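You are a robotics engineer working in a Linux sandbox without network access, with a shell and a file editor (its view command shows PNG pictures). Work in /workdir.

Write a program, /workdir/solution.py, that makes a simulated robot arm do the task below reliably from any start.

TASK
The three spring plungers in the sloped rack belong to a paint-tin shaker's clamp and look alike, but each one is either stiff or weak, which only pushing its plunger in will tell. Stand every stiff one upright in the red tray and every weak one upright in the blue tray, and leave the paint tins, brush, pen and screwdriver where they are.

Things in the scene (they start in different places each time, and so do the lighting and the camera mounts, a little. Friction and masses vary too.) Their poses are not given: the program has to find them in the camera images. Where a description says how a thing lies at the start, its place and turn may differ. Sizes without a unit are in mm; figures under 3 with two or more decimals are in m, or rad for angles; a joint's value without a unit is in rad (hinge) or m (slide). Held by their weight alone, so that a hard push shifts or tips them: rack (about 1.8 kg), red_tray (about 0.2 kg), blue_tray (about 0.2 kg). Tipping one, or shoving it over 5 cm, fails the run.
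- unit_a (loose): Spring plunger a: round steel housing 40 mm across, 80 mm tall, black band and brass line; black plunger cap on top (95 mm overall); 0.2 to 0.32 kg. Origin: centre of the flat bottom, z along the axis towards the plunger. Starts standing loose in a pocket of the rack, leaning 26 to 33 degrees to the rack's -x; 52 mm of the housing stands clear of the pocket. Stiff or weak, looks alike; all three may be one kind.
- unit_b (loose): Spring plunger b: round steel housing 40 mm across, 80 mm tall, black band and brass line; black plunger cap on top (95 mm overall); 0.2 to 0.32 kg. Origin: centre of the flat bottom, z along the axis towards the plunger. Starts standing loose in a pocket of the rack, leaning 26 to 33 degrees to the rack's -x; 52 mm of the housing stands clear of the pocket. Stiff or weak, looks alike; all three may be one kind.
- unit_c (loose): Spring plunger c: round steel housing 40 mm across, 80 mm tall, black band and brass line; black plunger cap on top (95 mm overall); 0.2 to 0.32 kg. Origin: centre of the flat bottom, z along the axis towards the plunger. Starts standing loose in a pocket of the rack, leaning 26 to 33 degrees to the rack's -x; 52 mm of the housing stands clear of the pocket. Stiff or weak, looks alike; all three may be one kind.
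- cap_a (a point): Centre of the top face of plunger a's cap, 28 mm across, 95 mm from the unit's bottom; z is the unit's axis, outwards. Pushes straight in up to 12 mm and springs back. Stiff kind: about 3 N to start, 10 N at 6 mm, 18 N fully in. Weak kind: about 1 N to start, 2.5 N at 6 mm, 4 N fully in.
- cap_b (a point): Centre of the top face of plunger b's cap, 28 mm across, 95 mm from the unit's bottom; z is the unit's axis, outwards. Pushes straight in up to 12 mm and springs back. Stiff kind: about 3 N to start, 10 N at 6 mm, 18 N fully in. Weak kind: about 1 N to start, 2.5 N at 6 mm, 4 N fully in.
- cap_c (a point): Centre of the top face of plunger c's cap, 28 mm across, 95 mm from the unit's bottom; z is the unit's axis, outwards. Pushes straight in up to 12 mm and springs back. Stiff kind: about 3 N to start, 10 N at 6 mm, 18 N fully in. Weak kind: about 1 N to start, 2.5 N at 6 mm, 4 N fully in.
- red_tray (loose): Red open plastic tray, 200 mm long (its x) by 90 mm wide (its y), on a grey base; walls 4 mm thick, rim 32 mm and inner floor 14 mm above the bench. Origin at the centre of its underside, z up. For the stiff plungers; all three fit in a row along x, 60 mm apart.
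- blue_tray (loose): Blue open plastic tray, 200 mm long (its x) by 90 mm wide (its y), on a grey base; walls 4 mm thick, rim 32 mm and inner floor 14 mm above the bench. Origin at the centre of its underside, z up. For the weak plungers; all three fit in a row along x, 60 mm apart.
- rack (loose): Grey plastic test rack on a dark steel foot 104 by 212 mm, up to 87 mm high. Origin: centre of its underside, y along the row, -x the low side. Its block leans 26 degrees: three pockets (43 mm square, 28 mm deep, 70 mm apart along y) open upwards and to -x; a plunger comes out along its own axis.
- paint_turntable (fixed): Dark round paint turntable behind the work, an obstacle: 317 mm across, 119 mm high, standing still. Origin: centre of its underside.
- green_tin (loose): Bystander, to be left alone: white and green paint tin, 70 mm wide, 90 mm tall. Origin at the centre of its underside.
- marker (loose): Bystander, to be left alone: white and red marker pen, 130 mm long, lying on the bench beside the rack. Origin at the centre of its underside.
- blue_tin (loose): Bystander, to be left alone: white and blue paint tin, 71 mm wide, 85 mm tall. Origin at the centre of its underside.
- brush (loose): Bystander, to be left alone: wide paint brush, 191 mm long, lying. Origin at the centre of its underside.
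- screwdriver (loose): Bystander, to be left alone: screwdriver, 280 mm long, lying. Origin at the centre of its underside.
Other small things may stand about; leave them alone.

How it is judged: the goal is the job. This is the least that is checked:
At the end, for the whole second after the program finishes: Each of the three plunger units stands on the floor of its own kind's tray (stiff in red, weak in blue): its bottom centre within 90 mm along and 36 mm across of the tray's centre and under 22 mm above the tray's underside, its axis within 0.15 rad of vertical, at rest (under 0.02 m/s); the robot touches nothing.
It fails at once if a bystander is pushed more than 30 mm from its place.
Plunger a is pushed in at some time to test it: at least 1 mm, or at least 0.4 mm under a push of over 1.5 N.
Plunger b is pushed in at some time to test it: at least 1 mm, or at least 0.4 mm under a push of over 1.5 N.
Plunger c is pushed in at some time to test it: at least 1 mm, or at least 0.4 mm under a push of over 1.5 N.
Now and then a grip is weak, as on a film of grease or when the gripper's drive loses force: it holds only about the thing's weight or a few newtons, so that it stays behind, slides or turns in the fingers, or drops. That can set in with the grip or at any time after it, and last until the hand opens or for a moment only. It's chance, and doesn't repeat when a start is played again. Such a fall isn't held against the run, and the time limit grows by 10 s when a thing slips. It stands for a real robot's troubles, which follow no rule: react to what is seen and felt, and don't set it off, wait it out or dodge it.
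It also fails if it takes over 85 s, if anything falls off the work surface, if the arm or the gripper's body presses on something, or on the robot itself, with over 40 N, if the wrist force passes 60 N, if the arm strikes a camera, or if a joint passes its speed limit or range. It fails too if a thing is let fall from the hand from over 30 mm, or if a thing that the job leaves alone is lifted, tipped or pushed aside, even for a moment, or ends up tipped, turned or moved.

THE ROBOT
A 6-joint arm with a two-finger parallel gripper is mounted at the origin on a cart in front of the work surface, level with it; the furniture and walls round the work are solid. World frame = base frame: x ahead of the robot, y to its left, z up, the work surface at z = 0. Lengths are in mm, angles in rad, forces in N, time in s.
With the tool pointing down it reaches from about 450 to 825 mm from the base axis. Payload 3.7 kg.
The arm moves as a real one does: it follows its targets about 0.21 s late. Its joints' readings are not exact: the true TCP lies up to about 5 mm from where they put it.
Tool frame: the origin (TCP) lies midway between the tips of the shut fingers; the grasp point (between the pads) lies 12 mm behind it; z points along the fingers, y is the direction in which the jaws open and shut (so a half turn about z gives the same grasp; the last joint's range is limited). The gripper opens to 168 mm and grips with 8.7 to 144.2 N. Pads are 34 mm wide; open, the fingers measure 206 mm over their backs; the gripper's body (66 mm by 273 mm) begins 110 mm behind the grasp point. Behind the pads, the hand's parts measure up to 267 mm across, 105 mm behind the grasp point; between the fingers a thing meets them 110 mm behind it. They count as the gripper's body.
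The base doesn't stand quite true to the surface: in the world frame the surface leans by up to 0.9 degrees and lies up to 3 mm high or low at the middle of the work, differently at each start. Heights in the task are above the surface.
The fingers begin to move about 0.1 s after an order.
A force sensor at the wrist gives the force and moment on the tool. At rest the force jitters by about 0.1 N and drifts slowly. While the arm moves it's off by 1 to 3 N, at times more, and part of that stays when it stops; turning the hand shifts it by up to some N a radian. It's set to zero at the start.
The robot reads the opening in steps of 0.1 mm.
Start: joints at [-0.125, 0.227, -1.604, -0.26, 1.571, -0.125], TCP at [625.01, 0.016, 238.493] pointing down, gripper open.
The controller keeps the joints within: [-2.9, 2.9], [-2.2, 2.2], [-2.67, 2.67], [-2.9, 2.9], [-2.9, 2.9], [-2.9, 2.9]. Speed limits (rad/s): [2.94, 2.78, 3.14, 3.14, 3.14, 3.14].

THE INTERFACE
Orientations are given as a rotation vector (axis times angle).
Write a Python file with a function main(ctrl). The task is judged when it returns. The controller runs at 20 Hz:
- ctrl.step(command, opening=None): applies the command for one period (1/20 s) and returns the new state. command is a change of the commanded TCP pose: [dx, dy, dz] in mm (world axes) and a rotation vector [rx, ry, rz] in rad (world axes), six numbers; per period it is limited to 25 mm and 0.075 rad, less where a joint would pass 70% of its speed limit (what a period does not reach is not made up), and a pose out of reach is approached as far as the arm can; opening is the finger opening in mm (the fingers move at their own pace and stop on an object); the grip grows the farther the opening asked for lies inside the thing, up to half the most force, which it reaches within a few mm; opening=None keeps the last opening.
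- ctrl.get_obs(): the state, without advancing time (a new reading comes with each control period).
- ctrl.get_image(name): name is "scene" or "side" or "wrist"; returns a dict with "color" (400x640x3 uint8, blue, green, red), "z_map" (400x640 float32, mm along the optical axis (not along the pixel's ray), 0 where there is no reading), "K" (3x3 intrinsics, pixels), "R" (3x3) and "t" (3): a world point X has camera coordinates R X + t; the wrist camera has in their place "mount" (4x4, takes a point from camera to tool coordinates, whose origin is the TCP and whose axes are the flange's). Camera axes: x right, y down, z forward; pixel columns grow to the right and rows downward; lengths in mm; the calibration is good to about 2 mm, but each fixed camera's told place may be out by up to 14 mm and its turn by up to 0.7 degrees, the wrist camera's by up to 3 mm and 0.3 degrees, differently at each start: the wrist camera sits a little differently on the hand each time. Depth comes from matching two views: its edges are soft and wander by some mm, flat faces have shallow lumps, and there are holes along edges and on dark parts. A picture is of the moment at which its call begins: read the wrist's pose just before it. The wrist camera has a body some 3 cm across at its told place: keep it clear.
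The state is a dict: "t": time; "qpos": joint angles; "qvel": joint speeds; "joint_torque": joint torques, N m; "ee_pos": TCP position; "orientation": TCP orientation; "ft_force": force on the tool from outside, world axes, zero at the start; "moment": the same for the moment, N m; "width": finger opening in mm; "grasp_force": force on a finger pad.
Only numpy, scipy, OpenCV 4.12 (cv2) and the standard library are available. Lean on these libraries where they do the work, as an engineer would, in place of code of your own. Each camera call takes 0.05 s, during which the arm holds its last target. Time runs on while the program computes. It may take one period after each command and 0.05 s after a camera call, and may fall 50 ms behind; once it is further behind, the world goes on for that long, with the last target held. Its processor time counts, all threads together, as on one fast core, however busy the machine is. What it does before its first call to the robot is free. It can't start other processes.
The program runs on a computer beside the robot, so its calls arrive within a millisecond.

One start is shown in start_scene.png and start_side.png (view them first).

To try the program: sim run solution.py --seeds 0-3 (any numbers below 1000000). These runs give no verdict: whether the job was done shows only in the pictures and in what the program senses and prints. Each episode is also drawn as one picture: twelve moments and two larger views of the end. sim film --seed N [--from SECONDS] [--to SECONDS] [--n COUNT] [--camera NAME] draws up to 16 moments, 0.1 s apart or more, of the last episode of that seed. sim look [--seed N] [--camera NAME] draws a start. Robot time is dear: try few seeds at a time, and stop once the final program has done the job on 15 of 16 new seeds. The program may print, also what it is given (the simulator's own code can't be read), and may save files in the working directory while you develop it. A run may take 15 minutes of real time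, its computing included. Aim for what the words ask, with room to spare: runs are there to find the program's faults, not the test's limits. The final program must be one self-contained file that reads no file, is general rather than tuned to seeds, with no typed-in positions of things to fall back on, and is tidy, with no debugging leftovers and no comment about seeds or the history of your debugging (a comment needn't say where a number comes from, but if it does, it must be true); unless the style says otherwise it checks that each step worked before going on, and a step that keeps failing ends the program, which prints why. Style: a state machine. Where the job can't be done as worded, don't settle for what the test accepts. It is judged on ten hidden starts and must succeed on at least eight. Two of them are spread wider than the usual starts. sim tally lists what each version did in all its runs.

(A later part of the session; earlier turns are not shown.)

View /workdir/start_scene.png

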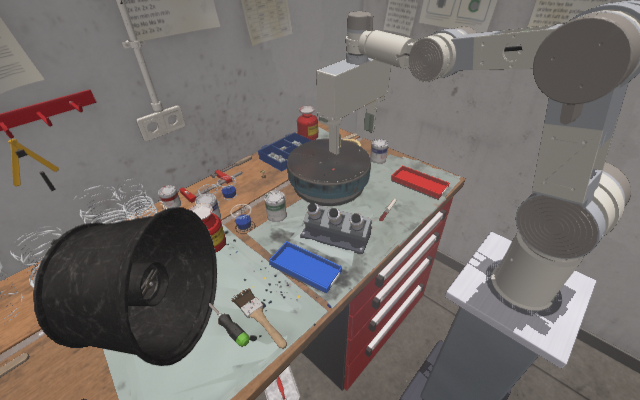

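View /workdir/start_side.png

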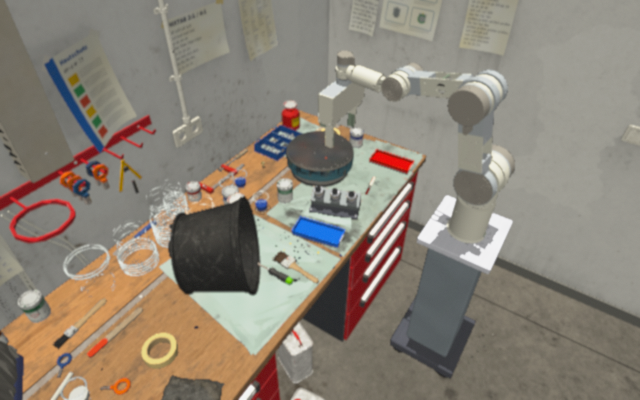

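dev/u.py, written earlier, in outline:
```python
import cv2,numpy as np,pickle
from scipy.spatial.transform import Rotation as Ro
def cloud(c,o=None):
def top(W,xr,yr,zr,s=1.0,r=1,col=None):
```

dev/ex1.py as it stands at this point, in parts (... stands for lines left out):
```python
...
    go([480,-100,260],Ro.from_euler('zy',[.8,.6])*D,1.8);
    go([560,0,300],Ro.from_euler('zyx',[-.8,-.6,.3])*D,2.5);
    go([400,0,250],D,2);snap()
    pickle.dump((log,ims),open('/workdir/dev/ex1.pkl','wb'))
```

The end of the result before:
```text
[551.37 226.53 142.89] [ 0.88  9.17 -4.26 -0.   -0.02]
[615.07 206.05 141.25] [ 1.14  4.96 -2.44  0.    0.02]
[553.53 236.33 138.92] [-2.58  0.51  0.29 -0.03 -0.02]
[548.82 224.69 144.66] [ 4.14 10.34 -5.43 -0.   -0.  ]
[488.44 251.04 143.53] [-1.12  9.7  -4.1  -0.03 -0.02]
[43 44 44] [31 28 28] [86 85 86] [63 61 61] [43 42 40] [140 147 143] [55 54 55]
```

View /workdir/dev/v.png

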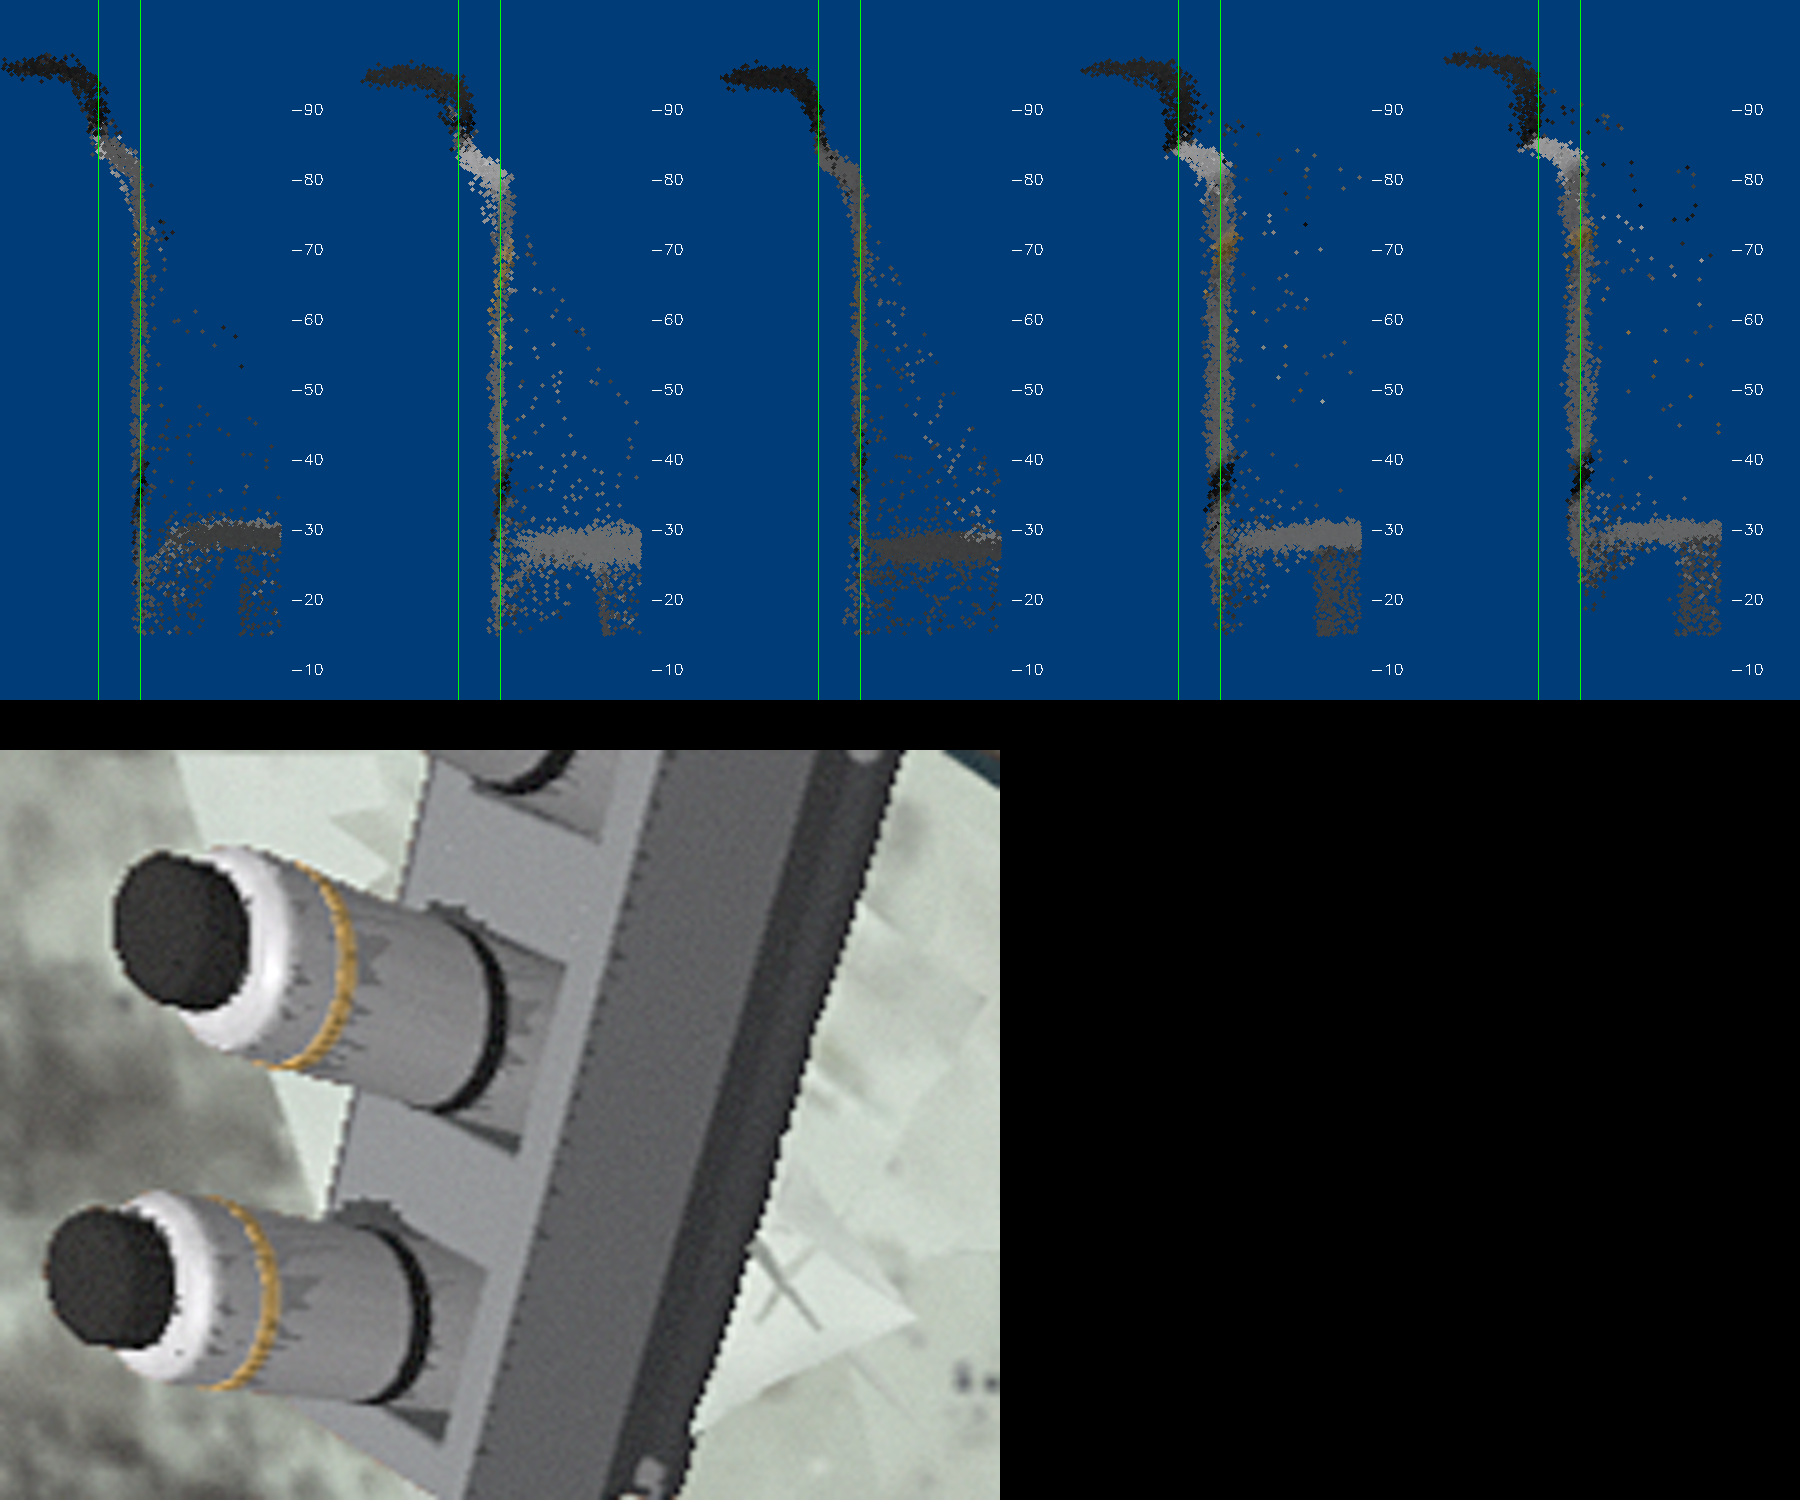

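```bash
cd /workdir; cat > solution.py <<'E'
"""Sort three spring plungers by stiffness: stiff into the red tray, weak into the blue.

The program is a state machine (class Job). It surveys the bench, pushes each cap with
the shut fingers, then moves the plungers one at a time. Every step is checked by sight
or touch; a plunger that slips is looked for and picked up again, also off its side.
Lengths are in mm, angles in rad, forces in N, times in s.
"""
from collections import Counter, namedtuple
from dataclasses import dataclass

import cv2
import numpy as np
from scipy.optimize import least_squares
from scipy.spatial import cKDTree
from scipy.spatial.transform import Rotation

PERIOD = 0.05
TIME_LIMIT = 85.0
MAX_TRIES = 4
UP = np.array([0.0, 0.0, 1.0])
TOOL_DOWN = np.diag([1.0, -1.0, -1.0])

# Plunger, rack and trays
BODY_RADIUS, BODY_HEIGHT = 20.0, 80.0
CAP_RADIUS, UNIT_HEIGHT, CAP_TRAVEL = 14.0, 95.0, 12.0
SPRINGS = {"stiff": (3.0, 18.0), "weak": (1.0, 4.0)}  # force at the start and fully in
TRAY_OF = {"stiff": "red", "weak": "blue"}
POCKET_DEPTH, POCKET_PITCH, POCKET_LEAN = 28.0, 70.0, np.radians(26)
TRAY_SIZE, TRAY_FLOOR, TRAY_RIM, SLOT_PITCH = (200.0, 90.0), 14.0, 32.0, 60.0

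# Arm and hand
SHOULDER_HEIGHT, WRIST_OFFSET = 309.58, 78.0
UPPER_ARM, FOREARM, WRIST_LINK, TOOL_LENGTH = 334.6, 325.74, 230.16, 313.39
JOINT_RANGE = np.array([2.9, 2.2, 2.67, 2.9, 2.9, 2.9])
JOINT_SPEED = np.array([2.94, 2.78, 3.14, 3.14, 3.14, 3.14])
FULL_OPENING, PAD_HALF_WIDTH = 168.0, 17.0

Pose = namedtuple("Pose", "p R")
Grasp = namedtuple("Grasp", "pose opening")
Placing = namedtuple("Placing", "pose foot")


class Failure(Exception):
    """The job cannot go on."""


class Bump(Exception):
    """The hand met something it should not have."""


class GripLost(Exception):
    """The plunger is no longer held."""


# ---------------------------------------------------------------- geometry

def normalised(v):
    return v / np.linalg.norm(v, axis=-1, keepdims=True)


def rotation(vector):
    return Rotation.from_rotvec(vector).as_matrix()


def rotation_vector(R):
    return Rotation.from_matrix(R).as_rotvec()


def angle_between(a, b):
    return float(np.arccos(np.clip(a @ b, -1.0, 1.0)))


def turn_onto(a, b):
    """The smallest rotation that takes direction a to direction b."""
    return Rotation.align_vectors([b], [a])[0].as_matrix()


def shifted(pose, offset):
    return Pose(pose.p + offset, pose.R)


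def backed_off(pose, distance):
    return shifted(pose, -distance * pose.R[:, 2])


def interpolate(a, b, shares):
    turn = rotation_vector(b.R @ a.R.T)
    turns = rotation(np.outer(shares, turn))
    return [Pose(a.p + s * (b.p - a.p), T @ a.R) for s, T in zip(shares, turns)]


def thinned(points, cell):
    """One point for each cubic cell that holds any."""
    keys = np.floor(points / cell).astype(np.int64) @ np.array([1 << 40, 1 << 20, 1])
    return points[np.unique(keys, return_index=True)[1]]


def box_distance(points, centre, half):
    q = np.abs(points - centre) - half
    return np.linalg.norm(np.maximum(q, 0), axis=1) + np.minimum(q.max(axis=1), 0)


def segment_distance(points, a, b):
    share = np.clip((points - a) @ (b - a) / max((b - a) @ (b - a), 1e-9), 0, 1)
    return np.linalg.norm(points - a - share[:, None] * (b - a), axis=1)


@dataclass
class Shape:
    """A plunger's place: the centre of its bottom, and its axis towards the cap."""
    foot: np.ndarray
    axis: np.ndarray

    def at(self, height):
        return self.foot + height * self.axis

    @property
    def centre(self):
        return self.at(UNIT_HEIGHT / 2)

    @property
    def lean(self):
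        return angle_between(self.axis, UP)

    def in_tool(self, pose):
        return Shape(pose.R.T @ (self.foot - pose.p), pose.R.T @ self.axis)

    def in_world(self, pose):
        return Shape(pose.p + pose.R @ self.foot, pose.R @ self.axis)

    def cylindrical(self, points):
        offset = points - self.foot
        height = offset @ self.axis
        return height, np.linalg.norm(offset - height[:, None] * self.axis, axis=1)

    def distance(self, points):
        """Signed distance from the surface."""
        height, radius = self.cylindrical(points)
        parts = []
        for r, h in ((BODY_RADIUS, BODY_HEIGHT), (CAP_RADIUS, UNIT_HEIGHT)):
            side, end = radius - r, np.abs(height - h / 2) - h / 2
            parts.append(np.hypot(np.maximum(side, 0), np.maximum(end, 0))
                         + np.minimum(np.maximum(side, end), 0))
        return np.minimum(*parts)

    def surface(self):
        """Points on the surface, their normals, and which of them belong to the cap."""
        turns = np.linspace(0, 2 * np.pi, 24, endpoint=False)
        ring = np.c_[np.cos(turns), np.sin(turns), 0 * turns] @ turn_onto(UP, self.axis).T
        rings = [(h, BODY_RADIUS, ring) for h in np.arange(4.0, BODY_HEIGHT, 6.0)]
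        rings += [(h, CAP_RADIUS, ring) for h in (86.0, 89.0, 92.0)]
        rings += [(UNIT_HEIGHT, r, 0 * ring + self.axis) for r in (5.0, 10.0)]
        points = np.vstack([self.at(h) + r * ring for h, r, _ in rings])
        on_cap = np.repeat([h > BODY_HEIGHT for h, _, _ in rings], len(ring))
        return points, np.vstack([normal for _, _, normal in rings]), on_cap


@dataclass
class Tray:
    centre: np.ndarray  # of the inner floor
    along: np.ndarray   # the long side, pointing away from the robot

    def local(self, point):
        offset = point - self.centre
        return np.array([offset @ self.along, offset @ np.cross(UP, self.along), offset[2]])

    def holds(self, shape):
        """Whether the plunger stands upright on the tray's floor."""
        inside = np.abs(self.local(shape.foot)) < (82.0, 28.0, 7.0)
        return bool(inside.all()) and shape.lean < 0.12


@dataclass(eq=False)
class Unit:
    name: str
    shape: Shape
    pocket: Shape            # how it would sit square in its pocket; None once out of the rack
    kind: str = None
    sorted: bool = False
    missing: bool = False


# ---------------------------------------------------------------- arm

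def solve_arm(pose):
    """Joint angles and the points of the arm from shoulder to wrist, or None if out of reach."""
    wrist = pose.p - TOOL_LENGTH * pose.R[:, 2]
    span = np.hypot(wrist[0], wrist[1])
    if span < 2 * WRIST_OFFSET:
        return None
    q1 = np.arctan2(wrist[1], wrist[0]) - np.arcsin(WRIST_OFFSET / span)
    base = np.array([[np.cos(q1), -np.sin(q1), 0], [np.sin(q1), np.cos(q1), 0], UP])
    R = base.T @ pose.R
    q5 = np.arccos(np.clip(-R[1, 2], -1, 1))
    pitch = np.arctan2(-R[2, 2], R[0, 2])
    link = np.array([np.sin(pitch), 0, np.cos(pitch)])
    q6 = np.arctan2(-link @ R[:, 1], link @ R[:, 0])
    shoulder = SHOULDER_HEIGHT * UP
    joint4 = (base.T @ wrist - WRIST_LINK * link) * (1, 0, 1)
    x, _, z = joint4 - shoulder
    bend = (x * x + z * z - UPPER_ARM ** 2 - FOREARM ** 2) / (2 * UPPER_ARM * FOREARM)
    if abs(bend) > 1:
        return None
    q3 = -np.arccos(bend)
    q2 = np.arctan2(x, z) + np.arctan2(FOREARM * np.sin(q3), UPPER_ARM + FOREARM * bend)
    elbow = shoulder + UPPER_ARM * np.array([np.sin(q2), 0, np.cos(q2)])
    joints = np.array([q1, q2, q3, pitch - q2 + q3, q5, q6])
    return joints, [shoulder, base @ elbow, base @ joint4, wrist]


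def reachable(pose):
    """Whether the arm takes the pose well clear of its limits, its singularities and itself."""
    arm = solve_arm(pose)
    if arm is None:
        return False
    q, (_, _, joint4, wrist) = arm
    return bool((np.abs(q) < JOINT_RANGE - 0.12).all() and q[2] < -0.3 and 0.4 < q[4] < 2.74
                and abs(q[3]) < 1.5 and min(joint4[2], wrist[2]) > 170
                and np.hypot(joint4[0], joint4[1]) > 130)


class Robot:
    """Smooth, watched motion of the arm and the fingers."""

    def __init__(self, ctrl):
        self.ctrl = ctrl
        self.obs = ctrl.get_obs()
        self.target = self.pose
        self.opening = FULL_OPENING
        self.held_width = None
        self.camera_error = np.zeros(3)

    @property
    def pose(self):
        return Pose(np.array(self.obs["ee_pos"]), rotation(self.obs["orientation"]))

    @property
    def force(self):
        return np.array(self.obs["ft_force"])

    def step(self, target=None):
        target = target or self.target
        change = np.r_[target.p - self.target.p, rotation_vector(target.R @ self.target.R.T)]
        self.obs = self.ctrl.step(change, self.opening)
        self.target = target
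        if self.held_width is not None and self.obs["width"] < self.held_width - 7.0:
            self.held_width = None
            raise GripLost

    def mean_force(self, periods=4):
        forces = []
        for _ in range(periods):
            self.step()
            forces.append(self.force)
        return np.mean(forces, axis=0)

    def settle(self, tolerance=2.0):
        """Wait until the arm has caught up with its target and nearly stands still."""
        for _ in range(24):
            before = self.pose.p
            self.step()
            if (np.linalg.norm(self.pose.p - self.target.p) < tolerance
                    and np.linalg.norm(self.pose.p - before) < tolerance / 5):
                return

    def move(self, goal, speed=380.0, acceleration=1300.0, max_force=22.0):
        """Go straight to goal; retrace the last of the way and raise Bump if something resists."""
        start = self.target
        length = np.linalg.norm(goal.p - start.p)
        turn = np.linalg.norm(rotation_vector(goal.R @ start.R.T))
        arms = [solve_arm(pose) for pose in interpolate(start, goal, np.linspace(0, 1, 9))]
        if any(arm is None for arm in arms):
            raise Failure("a move leaves the arm's reach")
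        joint_time = 8 * (np.abs(np.diff([q for q, _ in arms], axis=0)) / JOINT_SPEED).max()
        duration = max(np.pi / 2 * max(length / speed, turn / 1.2, joint_time / 0.55),
                       np.pi * np.sqrt(max(length / acceleration, turn / 5.0) / 2), PERIOD)
        count = int(np.ceil(duration / PERIOD))
        shares = (1 - np.cos(np.pi * np.arange(1, count + 1) / count)) / 2
        trail = [self.pose]
        for pose in interpolate(start, goal, shares):
            self.step(pose)
            trail.append(self.pose)
            if np.linalg.norm(self.force) > max_force:
                self.give_way(trail[max(len(trail) - 4, 0)])
                raise Bump

    def give_way(self, pose):
        """Bring the target back to a pose just passed, as fast as the controller allows."""
        length = np.linalg.norm(pose.p - self.target.p)
        turn = np.linalg.norm(rotation_vector(pose.R @ self.target.R.T))
        count = int(max(length / 20.0, turn / 0.06)) + 1
        for between in interpolate(self.target, pose, np.arange(1, count + 1) / count):
            self.step(between)
        self.settle()

    def follow(self, route):
        for pose in route:
            self.move(pose)

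    def set_fingers(self, opening):
        """Order an opening and wait until the fingers have reached it or stopped."""
        self.opening = opening
        widths = []
        for _ in range(36):
            self.step()
            widths.append(self.obs["width"])
            if abs(widths[-1] - opening) < 1.5 or (len(widths) > 4 and np.ptp(widths[-3:]) < 0.3):
                break
        return widths[-1]

    def look(self):
        self.obs = self.ctrl.get_obs()
        pose, image = self.pose, self.ctrl.get_image("wrist")
        mount = np.array(image["mount"])
        origin = pose.p + pose.R @ (mount[:3, 3] - self.camera_error)
        view = View(image, origin, pose.R @ mount[:3, :3])
        view.hide_hand(pose, self.obs["width"])
        return view

    def look_from_outside(self):
        image = self.ctrl.get_image("scene")
        R = np.array(image["R"]).T
        return View(image, -R @ image["t"], R)

    def calibrate_camera(self):
        """Measure the wrist camera's sideways offset on the open fingers, which it can see."""
        view = self.look()
        points = (view.points[view.depth > 0] - self.pose.p) @ self.pose.R
        x, y, z = points.T
        beyond_pad = np.abs(y) - self.obs["width"] / 2
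        fingers = (z > -60) & (z < -20)
        front = fingers & (x > 8) & (x < 26) & (beyond_pad > 4) & (beyond_pad < 13)
        if front.sum() < 50:
            raise Failure("the wrist camera does not see the fingers")
        dx = np.median(x[front]) - PAD_HALF_WIDTH
        pads = fingers & (np.abs(x - dx) < 13) & (np.abs(beyond_pad) < 10)
        dy = (np.median(y[pads & (y > 0)]) + np.median(y[pads & (y < 0)])) / 2
        self.camera_error = np.clip(np.nan_to_num([dx, dy, 0.0]), -4.5, 4.5)


# ---------------------------------------------------------------- vision

class View:
    """A colour and depth picture, as world points with normals."""

    def __init__(self, image, origin, R):
        self.K, self.origin, self.R = np.array(image["K"]), origin, R
        self.hsv = cv2.cvtColor(image["color"], cv2.COLOR_BGR2HSV)
        self.depth = np.array(image["z_map"], np.float32)
        seen = (self.depth > 0).astype(np.float32)
        rows, columns = np.indices(seen.shape, np.float32)
        to_ray = R @ np.linalg.inv(self.K)
        rays = cv2.transform(cv2.merge([columns, rows, np.ones_like(rows)]), to_ray)
        self.points = rays * self.depth[..., None] + origin.astype(np.float32)
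        weight = np.maximum(cv2.GaussianBlur(seen, (0, 0), 1.3), 1e-3)
        smooth = rays * (cv2.GaussianBlur(self.depth, (0, 0), 1.3) / weight)[..., None]
        normals = np.cross(cv2.Sobel(smooth, -1, 0, 1), cv2.Sobel(smooth, -1, 1, 0))
        self.normals = normals / np.sqrt(self.dot(normals, normals) + 1e-9)[..., None]
        facing = -self.dot(self.normals, rays) / np.sqrt(self.dot(rays, rays))
        self.valid = (seen > 0) & (facing > 0.24)  # edges smear along the rays
        self.hand = np.zeros_like(self.valid)

    @staticmethod
    def dot(a, b):
        return np.einsum("ijk,ijk->ij", a, b)

    def hide_hand(self, pose, width):
        x, y, z = cv2.split(cv2.transform(self.points, np.c_[pose.R.T, -pose.R.T @ pose.p]))
        beyond_pad = np.abs(y) - width / 2
        fingers = (z < 6) & (np.abs(x) < 21) & (beyond_pad > -2) & (beyond_pad < 24)
        body = (z < -95) & (np.abs(x) < 45) & (np.abs(y) < 145)
        hand = ((fingers | body) & (self.depth > 0)).astype(np.uint8)
        self.hand = cv2.dilate(hand, np.ones((5, 5), np.uint8)) > 0
        self.valid &= ~self.hand

    def project(self, points):
        """Pixel rows and columns, depths, and which of the points fall within the picture."""
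        q = (points - self.origin) @ self.R @ self.K.T
        columns, rows = np.rint(q[:, :2] / np.maximum(q[:, 2:], 1.0)).astype(int).T
        height, width = self.depth.shape
        inside = (rows >= 0) & (rows < height) & (columns >= 0) & (columns < width)
        return np.clip(rows, 0, height - 1), np.clip(columns, 0, width - 1), q[:, 2], inside

    def points_near(self, shape, reach):
        rows, columns, depth, _ = self.project(shape.centre[None])
        half = int(self.K[0, 0] * (UNIT_HEIGHT + reach) / max(depth[0], 100.0))
        window = np.s_[max(rows[0] - half, 0):rows[0] + half,
                       max(columns[0] - half, 0):columns[0] + half]
        points = self.points[window][self.valid[window]].astype(float)
        return points[shape.distance(points) < reach]


def in_work_area(points, farthest=850.0):
    span = np.hypot(points[..., 0], points[..., 1])
    return (points[..., 0] > 250) & (span > 330) & (span < farthest)


class Bench:
    """The work surface as a plane."""

    def __init__(self, views):
        points = np.vstack([v.points[v.valid & (v.normals[..., 2] > 0.9)][::15] for v in views])
        points = points[in_work_area(points) & (np.abs(points[:, 2]) < 35)].astype(float)
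        if len(points) < 200:
            raise Failure("the work surface is not in view")
        terms = np.c_[points[:, :2], np.ones(len(points))]
        self.plane = np.array([0.0, 0.0, np.median(points[:, 2])])
        for tolerance in (12.0, 7.0, 4.0, 3.0):
            near = np.abs(self.height(points)) < tolerance
            self.plane = np.linalg.lstsq(terms[near], points[near, 2], rcond=None)[0]

    def height(self, points):
        a, b, c = self.plane.tolist()
        return points[..., 2] - (a * points[..., 0] + b * points[..., 1] + c)

    def lifted(self, xy, height):
        return np.r_[xy, self.plane @ np.r_[xy, 1.0] + height]


def find_tray(view, bench, colour, tolerance):
    """The tray of that colour whose outline is within tolerance of the right size, or None."""
    hue, saturation, value = cv2.split(view.hsv)
    tinted = (hue < 8) | (hue > 171) if colour == "red" else (hue > 98) & (hue < 125)
    height = bench.height(view.points)
    mask = (tinted & (saturation > 130) & (value > 35) & (view.depth > 0) & (height > 4)
            & (height < TRAY_RIM + 12) & in_work_area(view.points, 900.0)).astype(np.uint8)
    _, labels, stats, _ = cv2.connectedComponentsWithStats(cv2.dilate(mask, None))
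    best, best_misfit = None, tolerance
    for label in 1 + np.flatnonzero(stats[1:, cv2.CC_STAT_AREA] > 150):
        pixels = (labels == label) & (mask > 0)
        points = view.points[pixels].astype(float)
        # Seen from above, the outline is the rim's: slide the points along their rays up to it.
        rays = points - view.origin
        drop = bench.height(view.origin) - height[pixels]
        rim = view.origin + rays * ((bench.height(view.origin) - TRAY_RIM) / drop)[:, None]
        centre, size, degrees = cv2.minAreaRect(rim[:, :2].astype(np.float32))
        misfit = np.abs(np.sort(size)[::-1] - TRAY_SIZE).max()
        if misfit < best_misfit:
            heading = np.radians(degrees if size[0] > size[1] else degrees + 90)
            along = np.array([np.cos(heading), np.sin(heading), 0.0])
            along *= np.sign(along[:2] @ centre)
            best, best_misfit = Tray(bench.lifted(centre, TRAY_FLOOR), along), misfit
    return best


def fit_unit(view, guess, reach=12.0, lowest=4.0):
    """Fit the plunger's shape to the depth near guess, above lowest; None if it isn't there."""
    nearby = view.points_near(guess, reach + 8.0)
    shape = guess
    for band, softness in ((reach, 2.5), (4.0, 1.0)):
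        points = nearby[(np.abs(shape.distance(nearby)) < band)
                        & (shape.cylindrical(nearby)[0] > lowest)]
        if len(points) < 60:
            return None
        points = points[::len(points) // 400 + 1]
        pivot, frame = shape.at(70.0), turn_onto(UP, shape.axis)

        def moved(x):
            axis = normalised(frame @ (x[3], x[4], 50.0))
            return Shape(pivot + x[:3] - 70.0 * axis, axis)

        shape = moved(least_squares(
            lambda x: np.r_[moved(x).distance(points), 0.1 * x[:3], 0.3 * x[3:]], np.zeros(5),
            loss="cauchy", f_scale=softness, max_nfev=12, ftol=1e-3).x)
    return shape if looks_like_unit(view, shape) else None


def facing_pixels(view, shape):
    """For the surface points that face the camera: depth error, brightness, and cap or not."""
    points, normals, on_cap = shape.surface()
    rows, columns, depth, inside = view.project(points)
    facing = np.sum(normals * normalised(view.origin - points), axis=1)
    measured = view.depth[rows, columns]
    use = inside & (facing > 0.2) & (measured > 0) & ~view.hand[rows, columns]
    return ((measured - depth) * facing)[use], view.hsv[rows, columns, 2][use], on_cap[use]


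def looks_like_unit(view, shape):
    """Whether the picture shows a solid of this shape with a dark cap on a brighter housing."""
    error, brightness, on_cap = facing_pixels(view, shape)
    agrees, empty = np.abs(error) < 3.0, error > 5.0
    cap, housing = agrees & on_cap, agrees & ~on_cap
    if cap.sum() < max(10, 0.45 * on_cap.sum()) or empty.sum() > 0.15 * len(error):
        return False
    around = view.points_near(shape, 6.0)
    height, radius = shape.cylindrical(around)
    rows, columns, _, _ = view.project(around[(height > 45) & (height < 84) & (radius > 16)])
    if len(rows) < 40 or housing.sum() < 0.35 * (~on_cap).sum():
        return False
    return np.median(brightness[cap]) < 0.68 * np.median(view.hsv[rows, columns, 2])


def find_units(view, bench):
    """Every plunger whose side shows in the view, however it stands or lies."""
    height = bench.height(view.points)
    mask = (view.valid & (height > 12) & (height < 220) & (view.hsv[..., 1] < 110)
            & in_work_area(view.points, 950.0))
    mask[1::2] = mask[:, 1::2] = False
    points, normals = view.points[mask].astype(float), view.normals[mask].astype(float)
    if len(points) < 50:
        return []
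    # One radius below its surface, a housing's points all crowd on its axis.
    cores = points - BODY_RADIUS * normals
    tree = cKDTree(cores)
    seeds = thinned(cores, 5.0)
    votes = tree.query_ball_point(seeds, 5.0, return_length=True)
    votes = votes * np.sum((seeds - view.origin) ** 2, axis=1)
    found = []
    for _ in range(14):
        if votes.max() <= 0:
            break
        seed = seeds[np.argmax(votes)]
        votes[np.linalg.norm(seeds - seed, axis=1) < 25] = 0
        crowd = tree.query_ball_point(seed, 8.0)
        spread, directions = np.linalg.eigh(normals[crowd].T @ normals[crowd] / len(crowd))
        if spread[1] < 0.08:
            continue
        line = Shape(cores[crowd].mean(axis=0), directions[:, 0])
        along, radius = line.cylindrical(points)
        along = along[(np.abs(along) < UNIT_HEIGHT) & (np.abs(radius - BODY_RADIUS) < 3)
                      & (line.cylindrical(cores)[1] < 9)]
        if len(along) < 25:
            continue
        for sign in (1, -1):
            axis = sign * line.axis
            shoulder = line.foot + np.percentile(sign * along, 96) * axis
            guess = Shape(shoulder - BODY_HEIGHT * axis, axis)
            shape = fit_unit(view, guess, lowest=32.0) if axis[2] > -0.6 else None
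            if shape is not None:
                votes[shape.distance(seeds) < 8] = 0
                if all(np.linalg.norm(shape.centre - s.centre) > 25 for s in found):
                    found.append(shape)
                break
    return found


def pockets_of(shapes):
    """How three plungers that lean in a row would sit square in the rack."""
    mouths = np.array([s.at(POCKET_DEPTH) for s in shapes])
    row = np.linalg.svd(mouths - mouths.mean(axis=0))[2][0]
    low_side = normalised(np.cross(UP, row))
    low_side *= np.sign(low_side @ sum(s.axis for s in shapes))
    axis = np.cos(POCKET_LEAN) * UP + np.sin(POCKET_LEAN) * low_side
    return [Shape(mouth - POCKET_DEPTH * axis, axis) for mouth in mouths]


def classify_spring(travel, force):
    """The kind whose spring explains a push clearly better than the other's, or None."""
    depth = travel - np.arange(-7.0, 7.0, 0.1)[:, None]  # one row for each point of first touch
    misfit = {}
    for kind, (start, full) in SPRINGS.items():
        model = (start * np.clip(depth / 0.5, 0, 1)
                 + (full - start) * np.clip(depth / CAP_TRAVEL, 0, 1)
                 + 10.0 * np.maximum(depth - CAP_TRAVEL, 0))
        rms = np.sqrt(np.mean((model - force) ** 2, axis=1))
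        misfit[kind] = rms[depth.max(axis=1) > 1.5].min(initial=np.inf)
    best, other = sorted(misfit, key=misfit.get)
    clear = misfit[best] < 1.3 and misfit[other] > 1.5 * misfit[best]
    return best if clear and force[-3:].mean() > 1.4 else None


# ---------------------------------------------------------------- planning

class Planner:
    """Chooses grasps, placings and routes that keep the hand clear of what has been seen."""

    def __init__(self, bench, points):
        self.bench, self.points = bench, points

    def clearance(self, pose, opening, held=None):
        """The least room to spare round the hand, after each part's safety margin."""
        local = (self.points - pose.p) @ pose.R
        local = local[np.abs(local + (0, 0, 130)).max(axis=1) < 260]
        finger = opening / 2
        boxes = [((0, 0, -160), (33, 137, 50), 10.0), ((0, 0, -280), (50, 50, 80), 15.0),
                 ((89, 0, -220), (25, 25, 25), 15.0)]
        for side in (1, -1):
            boxes += [((0, side * (finger + 7.5), -15), (PAD_HALF_WIDTH, 7.5, 15), 1.0),
                      ((0, side * (finger + 10), -70), (PAD_HALF_WIDTH, 10, 40), 1.0)]
        room = np.full(len(local) + 3, 50.0)
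        least = 50.0
        for centre, half, margin in boxes:
            room[3:] = np.minimum(room[3:], box_distance(local, centre, half) - margin)
            lowest = self.bench.height(pose.p + pose.R @ centre) - np.abs(pose.R[2]) @ half
            least = min(least, lowest - margin - 2.0)
        if held is not None:
            room[3:] = np.minimum(room[3:], held.distance(local) - 8.0)
        return min(least, np.partition(room, 2)[2])  # two stray points do not count

    def best(self, options, opening_of, poses_of):
        """Of (cost, option) pairs, the cheapest that is reachable and has room, or None."""
        best, best_cost = None, np.inf
        for cost, option in sorted(options, key=lambda pair: pair[0]):
            if cost >= best_cost:
                break
            poses = poses_of(option)
            if not all(reachable(pose) for pose in poses):
                continue
            room = np.inf
            for pose in poses:
                room = min(room, self.clearance(pose, opening_of(option)))
                if room < 0:
                    break
            cost += 0.1 * max(5.0 - room, 0)
            if room >= 0 and cost < best_cost:
                best, best_cost = option, cost
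        return best

    @staticmethod
    def frames_about(axis, slant):
        """Tool orientations whose fingers meet the axis at that slant, all the way round it."""
        level = np.cross(UP, axis) if abs(axis[2]) < 0.98 else np.cross((0, 1, 0), axis)
        for spin in np.radians(np.arange(0, 360, 15)):
            y = rotation(spin * axis) @ normalised(level)
            for sense in ((1, -1) if slant else (1,)):
                z = rotation(sense * slant * y) @ -axis
                if z[2] < -0.65:
                    yield np.c_[np.cross(y, z), y, z]

    @staticmethod
    def awkwardness(R):
        return 0.3 * np.linalg.norm(rotation_vector(R @ TOOL_DOWN.T))

    def push(self, shape):
        """Where the shut fingers touch the cap."""
        options = [(self.awkwardness(R), Pose(shape.at(UNIT_HEIGHT), R))
                   for R in self.frames_about(shape.axis, 0.0)]
        return self.best(options, lambda _: 0.0,
                         lambda pose: [backed_off(pose, -CAP_TRAVEL), backed_off(pose, 30)])

    def grasp(self, shape):
        """A grasp from the cap's end if there is one, else a slanting one across the housing."""
        options = []
        for opening, tight in ((62.0, 0.0), (50.0, 0.6)):
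            for height, short in ((39.0, 0.0), (52.0, 0.8)):
                options += [(self.awkwardness(R) + tight + short,
                             Grasp(Pose(shape.at(height), R), opening))
                            for R in self.frames_about(shape.axis, 0.0)]
            for slant in np.radians([50, 62]):
                for R in self.frames_about(shape.axis, slant):
                    if abs(R[2, 1]) < 0.1:
                        options += [(2 + self.awkwardness(R) + tight + 0.15 * (10 - depth),
                                     Grasp(Pose(shape.at(44.0) + depth * R[:, 2], R), opening))
                                    for depth in (10.0, 7.0, 4.0, 1.0)]
        return self.best(options, lambda grasp: grasp.opening,
                         lambda grasp: [backed_off(grasp.pose, d) for d in (0, 35, 70)])

    def placing(self, held, now, feet, opening):
        """How to stand the held plunger on one of the feet, the earlier ones preferred."""
        upright = turn_onto(now.R @ held.axis, UP) @ now.R
        options = []
        for rank, foot in enumerate(feet):
            for spin in np.radians(np.arange(0, 360, 10)):
                R = rotation(spin * UP) @ upright
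                options.append((0.5 * rank + self.awkwardness(R),
                                Placing(Pose(foot - R @ held.foot, R), foot)))
        return self.best(options, lambda _: opening, lambda option: [
            option.pose, shifted(option.pose, 45 * UP), backed_off(option.pose, 70)])

    def route(self, start, goal, opening, held=None):
        """Poses that lead up, across and down to goal as low as is safe, or None."""
        turn = rotation_vector(goal.R @ start.R.T)
        halfway = [rotation(turn / 2) @ start.R]
        if np.linalg.norm(turn) > 1.0:
            halfway.append(TOOL_DOWN)
        lowest = min(start.p[2], goal.p[2])
        for z in lowest + np.arange(0, 300, 20):
            a, b = (shifted(pose, max(z - pose.p[2], 0) * UP) for pose in (start, goal))
            if not (reachable(b) and self.clearance(b, opening, held) >= 0):
                continue
            for R in halfway:
                via = Pose((a.p + b.p) / 2, R)
                if self.passable(a, via, opening, held) and self.passable(via, b, opening, held):
                    return [a, b, goal] if R is halfway[0] else [a, via, b, goal]
        return None

    def passable(self, a, b, opening, held):
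        length = (np.linalg.norm(b.p - a.p)
                  + 100 * np.linalg.norm(rotation_vector(b.R @ a.R.T)))
        count = int(length / 30) + 1
        previous = solve_arm(a)
        for pose in interpolate(a, b, np.arange(1, count + 1) / count):
            if previous is None or not reachable(pose) or self.clearance(pose, opening, held) < 3:
                return False
            arm = solve_arm(pose)
            if np.abs(arm[0] - previous[0]).max() > 1.5:
                return False
            previous = arm
        return True


# ---------------------------------------------------------------- the job

class Job:
    """The state machine: each state is a method that returns the next state."""

    RELEASE_GAP = 16.0

    def __init__(self, ctrl):
        self.robot = Robot(ctrl)
        self.bench = None
        self.trays = {}
        self.scenery = None   # points of everything on the bench but the plungers
        self.units = []
        self.unit = None      # the one being worked on
        self.grasp = None
        self.held = None      # its shape in the tool frame while it is in the hand
        self.placing = None
        self.setbacks = Counter()

    def run(self):
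        state = self.survey
        while state is not None:
            try:
                state = state()
            except GripLost:
                state = self.drop_noticed
            except Bump:
                state = self.bumped

    # -- helpers

    def say(self, text):
        print(f"{self.robot.obs['t']:5.1f} s  {text}")

    def setback(self, what):
        """Note that a step failed; give up if it keeps failing."""
        text = f"plunger {self.unit.name}: {what}" if self.unit else what
        self.say(text)
        self.setbacks[text] += 1
        if self.setbacks[text] >= MAX_TRIES:
            raise Failure(f"{text} ({MAX_TRIES} times)")

    def planner(self, ignore=None):
        others = [u.shape.surface()[0] for u in self.units if u is not ignore and not u.missing]
        return Planner(self.bench, np.vstack([self.scenery, *others]))

    def solid_points(self, view, shapes):
        """What stands on the bench in the view, apart from the given plungers."""
        sure = cv2.erode((view.valid | (view.depth == 0)).astype(np.uint8), None) > 0
        points = view.points[sure & view.valid & (self.bench.height(view.points) > 8)]
        points = thinned(points[in_work_area(points, 1000.0)].astype(float), 6.0)
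        for shape in shapes:
            points = points[shape.distance(points) > 6.0]
        return points

    def travel(self, goal, opening=None):
        robot = self.robot
        widest = max(robot.obs["width"], opening or 0.0)
        planner = self.planner(self.unit if self.held else None)
        route = planner.route(robot.target, goal, widest, self.held)
        if route is None:
            raise Failure("no safe route for the hand")
        robot.move(route[0])
        if opening is not None:
            robot.opening = opening
        robot.follow(route[1:])

    def viewpoint(self, point, height=250.0):
        """A pose, tool down, from which the wrist camera sees the bench round point."""
        xy = point[:2] - (70.0, 0.0)
        span = np.linalg.norm(xy)
        return Pose(np.r_[xy * np.clip(span, 430.0, 720.0) / span, height], TOOL_DOWN)

    def refit(self, view, unit):
        """Update a plunger's place from the view; False if it isn't seen where it was."""
        shape = fit_unit(view, unit.shape, lowest=32.0 if unit.pocket else 4.0)
        if shape is None:
            return False
        if unit.pocket:
            axis = unit.pocket.axis
            unit.pocket = Shape(shape.at(POCKET_DEPTH) - POCKET_DEPTH * axis, axis)
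        unit.shape = shape
        return True

    def feel_down(self, direction, distance, threshold):
        """Creep along direction until the force against it rises; False if it never does."""
        robot = self.robot
        rest = robot.mean_force(3)
        for _ in range(int(distance / 0.7)):
            robot.step(shifted(robot.target, 0.7 * direction))
            if (rest - robot.force) @ direction > threshold:
                robot.step(Pose(robot.pose.p, robot.target.R))
                return True
        return False

    def let_go(self):
        robot = self.robot
        robot.held_width = self.held = None
        robot.set_fingers(2 * BODY_RADIUS + self.RELEASE_GAP)

    # -- states

    def survey(self):
        """Find the trays from outside, then look closely at them and at the bench between."""
        robot = self.robot
        outside = robot.look_from_outside()
        rough_bench = Bench([outside])
        rough = {c: find_tray(outside, rough_bench, c, 45.0) for c in TRAY_OF.values()}
        if None in rough.values():
            self.setback("a tray is not in the scene camera's picture")
            return self.survey
        robot.settle()
        robot.target = robot.pose
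        robot.calibrate_camera()
        arm = solve_arm(robot.pose)[1] + [robot.pose.p]
        tall = outside.points[outside.valid & (rough_bench.height(outside.points) > 150)]
        tall = thinned(tall[in_work_area(tall, 1100.0)].astype(float), 12.0)
        for a, b in zip(arm, arm[1:]):
            tall = tall[segment_distance(tall, a, b) > 190.0]

        ends = sorted((tray.centre for tray in rough.values()), key=lambda p: p[1])
        views = []
        for share in (0.07, 0.5, 0.9):
            robot.move(self.viewpoint(ends[0] + share * (ends[1] - ends[0])))
            robot.settle()
            views.append(robot.look())
        self.bench = Bench(views)

        for colour in rough:
            nearest = sorted(views, key=lambda v: np.linalg.norm(v.origin - rough[colour].centre))
            self.trays[colour] = find_tray(nearest[0], self.bench, colour, 14.0)
        shapes = []
        for view in views[::-1]:
            if len(shapes) < 3:
                shapes += [s for s in find_units(view, self.bench)
                           if abs(s.lean - POCKET_LEAN) < 0.25
                           and all(np.linalg.norm(s.centre - t.centre) > 35 for t in shapes)]
        if None in self.trays.values() or len(shapes) != 3:
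            self.setback("the survey did not show two trays and three plungers")
            return self.survey

        error = np.mean([self.trays[c].centre - rough[c].centre for c in rough], axis=0)
        close = thinned(np.vstack([self.solid_points(v, shapes) for v in views]), 6.0)
        self.scenery = np.vstack([close, tall + error])
        shapes.sort(key=lambda s: np.linalg.norm(s.foot))
        self.units = [Unit(str(i + 1), shape, pocket)
                      for i, (shape, pocket) in enumerate(zip(shapes, pockets_of(shapes)))]
        return self.inspect_rack

    def inspect_rack(self):
        """Measure the plungers from close by, with the hand tilted as it will be to work."""
        touch = self.planner(self.units[0]).push(self.units[0].pocket)
        if touch is None:
            raise Failure("the rack is out of reach")
        self.travel(backed_off(touch, 45.0), opening=70.0)
        self.robot.settle(1.2)
        view = self.robot.look()
        if sum(self.refit(view, unit) for unit in self.units) < 3:
            self.say("not every plunger shows from close by")
        for unit, pocket in zip(self.units, pockets_of([u.shape for u in self.units])):
            unit.pocket = pocket
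        return self.choose

    def choose(self):
        """Test whatever can be tested, then move what is left to move."""
        if any(unit.missing for unit in self.units):
            return self.search
        untested = [u for u in self.units if u.kind is None and u.shape.lean < 0.7]
        waiting = untested or [u for u in self.units if not u.sorted]
        if not waiting:
            self.say("done: all three plungers stand in their trays")
            return None
        self.unit = min(waiting, key=lambda u: np.linalg.norm(u.shape.centre - self.robot.pose.p))
        return self.test if untested else self.approach

    def test(self):
        """Push the cap with the shut fingers and compare force and travel with both springs."""
        robot, unit = self.robot, self.unit
        touch = self.planner(unit).push(unit.shape)
        if touch is None:
            raise Failure(f"the cap of plunger {unit.name} is out of reach")
        inward = touch.R[:, 2]
        robot.opening = 0.0
        self.travel(backed_off(touch, 20.0))
        robot.set_fingers(0.0)
        robot.move(backed_off(touch, 6.0))
        robot.settle(1.2)
        rest = robot.mean_force()
        travel, force = [], []

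        def record(target):
            robot.step(target)
            travel.append((robot.pose.p - touch.p) @ inward)
            force.append((rest - robot.force) @ inward)

        for depth in np.arange(-5.3, 9.0, 0.7):
            record(backed_off(touch, -depth))
            if force[-1] > 6.5:
                break
        stop = backed_off(touch, -min(travel[-1] + 1.5, depth)) if force[-1] > 6.5 else None
        for _ in range(8):
            record(stop)
        robot.move(backed_off(touch, 20.0), max_force=40.0)
        unit.kind = classify_spring(np.array(travel), np.array(force))
        if unit.kind is None:
            self.setback("the push gave no clear answer")
            return self.locate
        self.say(f"plunger {unit.name} is {unit.kind}: {force[-1]:.1f} N at {travel[-1]:.1f} mm")
        return self.choose

    def locate(self):
        """Open the hand where it is and measure the plunger's place again."""
        self.robot.set_fingers(70.0)
        self.robot.settle(1.2)
        self.unit.missing = not self.refit(self.robot.look(), self.unit)
        return self.choose

    def approach(self):
        """Hover over the plunger, measure it once more, and put the open fingers round it."""
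        robot, unit = self.robot, self.unit
        planner = self.planner(unit)
        grasp = planner.grasp(unit.pocket or unit.shape)
        if grasp is None:
            raise Failure(f"no room for the fingers round plunger {unit.name}")
        self.travel(backed_off(grasp.pose, 78.0), opening=grasp.opening)
        robot.set_fingers(grasp.opening)
        robot.settle(1.2)
        before = unit.pocket or unit.shape
        if not self.refit(robot.look(), unit):
            self.setback("not where it was last seen")
            unit.missing = True
            return self.search
        after = unit.pocket or unit.shape
        if np.linalg.norm(after.centre - before.centre) > 8 or before.axis @ after.axis < 0.99:
            self.setback("has moved")
            return self.approach
        turn = turn_onto(before.axis, after.axis)
        pose = Pose(after.centre + turn @ (grasp.pose.p - before.centre), turn @ grasp.pose.R)
        self.grasp = Grasp(pose, grasp.opening)
        robot.move(backed_off(pose, 70.0))
        robot.move(pose, speed=130.0, max_force=12.0)
        robot.settle(1.5)
        return self.grip

    def grip(self):
        robot = self.robot
        width = robot.set_fingers(15.0)
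        if not 29.0 < width < 45.0:
            self.setback("the fingers did not close on the housing")
            return self.withdraw
        robot.held_width = width
        self.held = (self.unit.pocket or self.unit.shape).in_tool(robot.pose)
        return self.lift

    def lift(self):
        """Draw the plunger out along its pocket, or lift it, and see that it came along."""
        robot, unit = self.robot, self.unit
        way = (POCKET_DEPTH + 14.0) * unit.pocket.axis if unit.pocket else 30.0 * UP
        robot.move(shifted(self.grasp.pose, way), speed=110.0, max_force=30.0)
        robot.settle(2.5)
        seen = self.see_held()
        if seen is None or np.linalg.norm(seen.centre - self.held.centre) > 6.0:
            self.setback("slid in the fingers when lifted")
            return self.put_back
        self.held, unit.pocket = seen, None
        return self.carry

    def see_held(self):
        """The plunger's shape in the tool frame, or None if it is not seen in the hand."""
        view, pose = self.robot.look(), self.robot.pose
        expected = self.held.in_world(pose)
        for slide in (0.0, 14.0, 28.0):
            shape = fit_unit(view, Shape(expected.at(-slide), expected.axis))
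            if shape is not None:
                return shape.in_tool(pose)
        return None

    def put_back(self):
        """Lower a badly held plunger to where it came from, to grip it afresh."""
        way = self.grasp.pose.p - self.robot.target.p
        self.feel_down(normalised(way), np.linalg.norm(way), 5.0)
        return self.withdraw

    def withdraw(self):
        self.let_go()
        self.robot.move(backed_off(self.robot.target, 70.0), max_force=40.0)
        return self.locate

    def carry(self):
        """Bring the plunger upright to just above a free place in its tray."""
        robot, unit = self.robot, self.unit
        planner = self.planner(unit)
        opening = 2 * BODY_RADIUS + self.RELEASE_GAP
        self.placing = (planner.placing(self.held, robot.target, self.free_slots(), opening)
                        or planner.placing(self.held, robot.target, self.free_spots(), opening))
        if self.placing is None:
            self.setback("found no place to stand it")
            return self.put_back
        self.travel(shifted(self.placing.pose, 32.0 * UP))
        robot.settle(2.5)
        return self.lower

    def free_slots(self):
        if self.unit.kind is None:
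            return []
        tray = self.trays[TRAY_OF[self.unit.kind]]
        others = [u.shape for u in self.units if u is not self.unit]
        slots = np.array([self.bench.lifted((tray.centre + k * SLOT_PITCH * tray.along)[:2],
                                            TRAY_FLOOR) for k in (1, 0, -1)])
        return [slot for slot in slots
                if all(s.distance((slot + 20 * UP)[None])[0] > BODY_RADIUS + 8 for s in others)]

    def free_spots(self):
        """Bare places on the bench, nearest first, to stand a plunger on for a new grip."""
        here = self.robot.target.p[:2]
        ends = [tray.centre[:2] for tray in self.trays.values()]
        spots = np.array([ends[0] + share * (ends[1] - ends[0]) + (forward, 0.0)
                          for share in np.linspace(0, 1, 21) for forward in range(-100, 101, 25)])
        room = cKDTree(self.planner(self.unit).points[:, :2]).query(spots)[0]
        spots = spots[(room > 55) & (np.linalg.norm(spots, axis=1) > 440)]
        spots = spots[np.argsort(np.linalg.norm(spots - here, axis=1))]
        return [self.bench.lifted(spot, 0.0) for spot in spots[:12]]

    def lower(self):
        """Check how the plunger sits in the hand, then lower it until it is felt to stand."""
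        robot = self.robot
        seen = self.see_held()
        if seen is None:
            self.setback("not seen in the hand")
        elif angle_between(seen.axis, self.held.axis) > 0.1:
            self.setback("turned in the fingers")
            self.held = seen
            return self.carry
        else:
            self.held = seen
        R = self.placing.pose.R
        standing = Pose(self.placing.foot - R @ self.held.foot, R)
        robot.move(shifted(standing, (6.0 if seen else 30.0) * UP), speed=120.0, max_force=12.0)
        robot.settle(1.5)
        if not self.feel_down(-UP, 20.0 if seen else 45.0, 4.0):
            self.setback("did not touch down")
            robot.move(shifted(standing, 32.0 * UP))
            return self.lower
        return self.release

    def release(self):
        robot, unit = self.robot, self.unit
        unit.shape = Shape(self.held.in_world(robot.pose).foot, UP)
        self.let_go()
        robot.move(backed_off(robot.target, 80.0), speed=250.0)
        robot.settle()
        return self.verify

    def verify(self):
        """See that the plunger stands in its tray, and that its neighbours in view still do."""
        view = self.robot.look()
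        for unit in self.units:
            in_view = facing_pixels(view, unit.shape)[2].sum() > 40
            if unit is self.unit or (unit.sorted and in_view):
                unit.missing = not self.refit(view, unit)
                unit.sorted = self.stands_in_tray(unit)
        if self.unit.sorted:
            self.say(f"plunger {self.unit.name} stands in the {TRAY_OF[self.unit.kind]} tray")
        else:
            self.setback("not yet standing in its tray")
        return self.choose

    def stands_in_tray(self, unit):
        return (unit.kind is not None and not unit.missing
                and self.trays[TRAY_OF[unit.kind]].holds(unit.shape))

    def drop_noticed(self):
        """Stop, open the hand and note where the plunger was let go."""
        robot, unit = self.robot, self.unit
        self.setback("slipped out of the fingers")
        if unit.pocket is None:
            unit.shape = self.held.in_world(robot.pose)
        self.let_go()
        if unit.pocket:
            robot.move(backed_off(self.grasp.pose, 78.0), max_force=40.0)
            return self.locate
        unit.missing = True
        return self.search

    def bumped(self):
        if self.unit is None:
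            raise Failure("the hand met something during the survey")
        self.setback("the hand met resistance")
        if self.held is None:
            self.robot.move(backed_off(self.robot.target, 60.0), max_force=45.0)
            self.unit.missing = True
            return self.search
        return self.put_back if self.unit.pocket else self.carry

    def search(self):
        """Look for the missing plungers, first round where one was last, then farther off."""
        robot = self.robot
        last = next(unit.shape.centre for unit in self.units if unit.missing)
        ends = [tray.centre for tray in self.trays.values()]
        sideways = np.array([0.0, 130.0 * np.sign(np.mean(ends, axis=0)[1] - last[1]), 0.0])
        stops = [last, last + sideways]
        stops += sorted((ends[0] + share * (ends[1] - ends[0]) + (forward, 0, 0)
                         for share in (0.05, 0.5, 0.95) for forward in (-60, 140)),
                        key=lambda p: np.linalg.norm(p - last))
        for stop in stops:
            robot.move(shifted(robot.target, max(190.0 - robot.target.p[2], 0) * UP))
            self.travel(self.viewpoint(stop), opening=FULL_OPENING)
            robot.settle()
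            self.take_stock(robot.look())
            if not any(unit.missing for unit in self.units):
                return self.choose
        self.setback("not found on the bench")
        return self.search

    def take_stock(self, view):
        """Bring trays, plungers and scenery up to date with a view taken after a mishap."""
        for colour in self.trays:
            self.trays[colour] = find_tray(view, self.bench, colour, 9.0) or self.trays[colour]
        for unit in self.units:
            error = facing_pixels(view, unit.shape)[0]
            if self.refit(view, unit):
                unit.missing = False
            elif len(error) > 40 and np.mean(error > 8.0) > 0.5:
                unit.missing = True
        known = [unit.shape for unit in self.units if not unit.missing]
        missing = [unit for unit in self.units if unit.missing]
        mixed_up = len({unit.kind for unit in missing}) > 1
        for shape in find_units(view, self.bench) if missing else []:
            if missing and all(np.linalg.norm(shape.centre - s.centre) > 30 for s in known):
                unit = missing.pop()
                unit.shape, unit.pocket, unit.missing = shape, None, False
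                self.say(f"plunger {unit.name} found, leaning {np.degrees(shape.lean):.0f} degrees")
        for unit in self.units:
            if mixed_up and not any(unit.shape is s for s in known):
                unit.kind = None
            unit.sorted = self.stands_in_tray(unit)


def main(ctrl):
    job = Job(ctrl)
    try:
        job.run()
    except Failure as reason:
        job.say(f"gave up: {reason}")
E
cat > dev/off.py <<'E'
import sys,time;sys.path[:0]=['dev','.']
from u import *
import solution as S
np.set_printoptions(precision=2,suppress=True,linewidth=200)
log,ims=pickle.load(open('dev/ex1.pkl','rb'))
print('ik',max(np.abs(S.solve_arm(S.Pose(o['ee_pos'],S.rotation(o['orientation'])))[0]-o['qpos']).max() for o in log))
class C:
    def get_obs(s):return s.i[0]
    def get_image(s,n):return s.i[1 if n=='wrist' else 2]
c=C();c.i=ims[0];r=S.Robot(c);r.calibrate_camera();print(r.camera_error)
v=r.look_from_outside();b=S.Bench([v]);print(b.plane,[S.find_tray(v,b,k,45) for k in('red','blue')])
V=[]
for i in ims: c.i=i;t=time.process_time();V.append(r.look())
print(time.process_time()-t)
b=S.Bench(V);print(b.plane)
for k,v in enumerate(V):
    t=time.process_time();U=S.find_units(v,b);print(k,time.process_time()-t,[S.find_tray(v,b,k,14) for k in('red','blue')])
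    for u in U:print('   ',u.at(95),u.axis,np.degrees(u.lean))
    if k==1:U1=U
    if k>1:
        for u in U1:
            f=S.fit_unit(v,u,lowest=32);print('      fit',f and (f.at(95),f.at(28),np.degrees(f.lean)))
E
OMP_NUM_THREADS=1 python3 dev/off.py
```

```text
ik 2.4424906541753444e-15
[-2.55 -0.49  0.  ]
[-0.01  0.02  8.56] [Tray(centre=array([ 537.07, -238.47,   12.55]), along=array([0.99, 0.15, 0.  ])), Tray(centre=array([513.22, 445.65,  23.1 ]), along=array([ 0.97, -0.24, -0.  ]))]
0.03307691700000004
[0.   0.01 6.66]
0 0.24875545100000007 [None, None]
    [619.88 208.12 140.76] [0.15 0.38 0.91] 23.84545789219171
1 0.18420195400000017 [None, Tray(centre=array([535.9 , 438.41,  27.41]), along=array([ 0.97, -0.24, -0.  ]))]
2 0.4969457639999999 [None, None]
3 0.44672735799999996 [None, None]
4 0.41684573500000033 [None, None]
5 0.27929454600000003 [None, None]
6 0.524674971 [None, Tray(centre=array([534.99, 444.43,  27.49]), along=array([ 0.97, -0.24, -0.  ]))]
7 0.20538263300000015 [Tray(centre=array([ 562.12, -258.05,   18.95]), along=array([0.99, 0.17, 0.  ])), None]
8 0.4041402139999999 [None, None]
    [554.8  234.68 141.  ] [0.15 0.39 0.91] 24.792399918607693
    [490.08 262.11 141.1 ] [0.15 0.41 0.9 ] 25.951554750617497
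```

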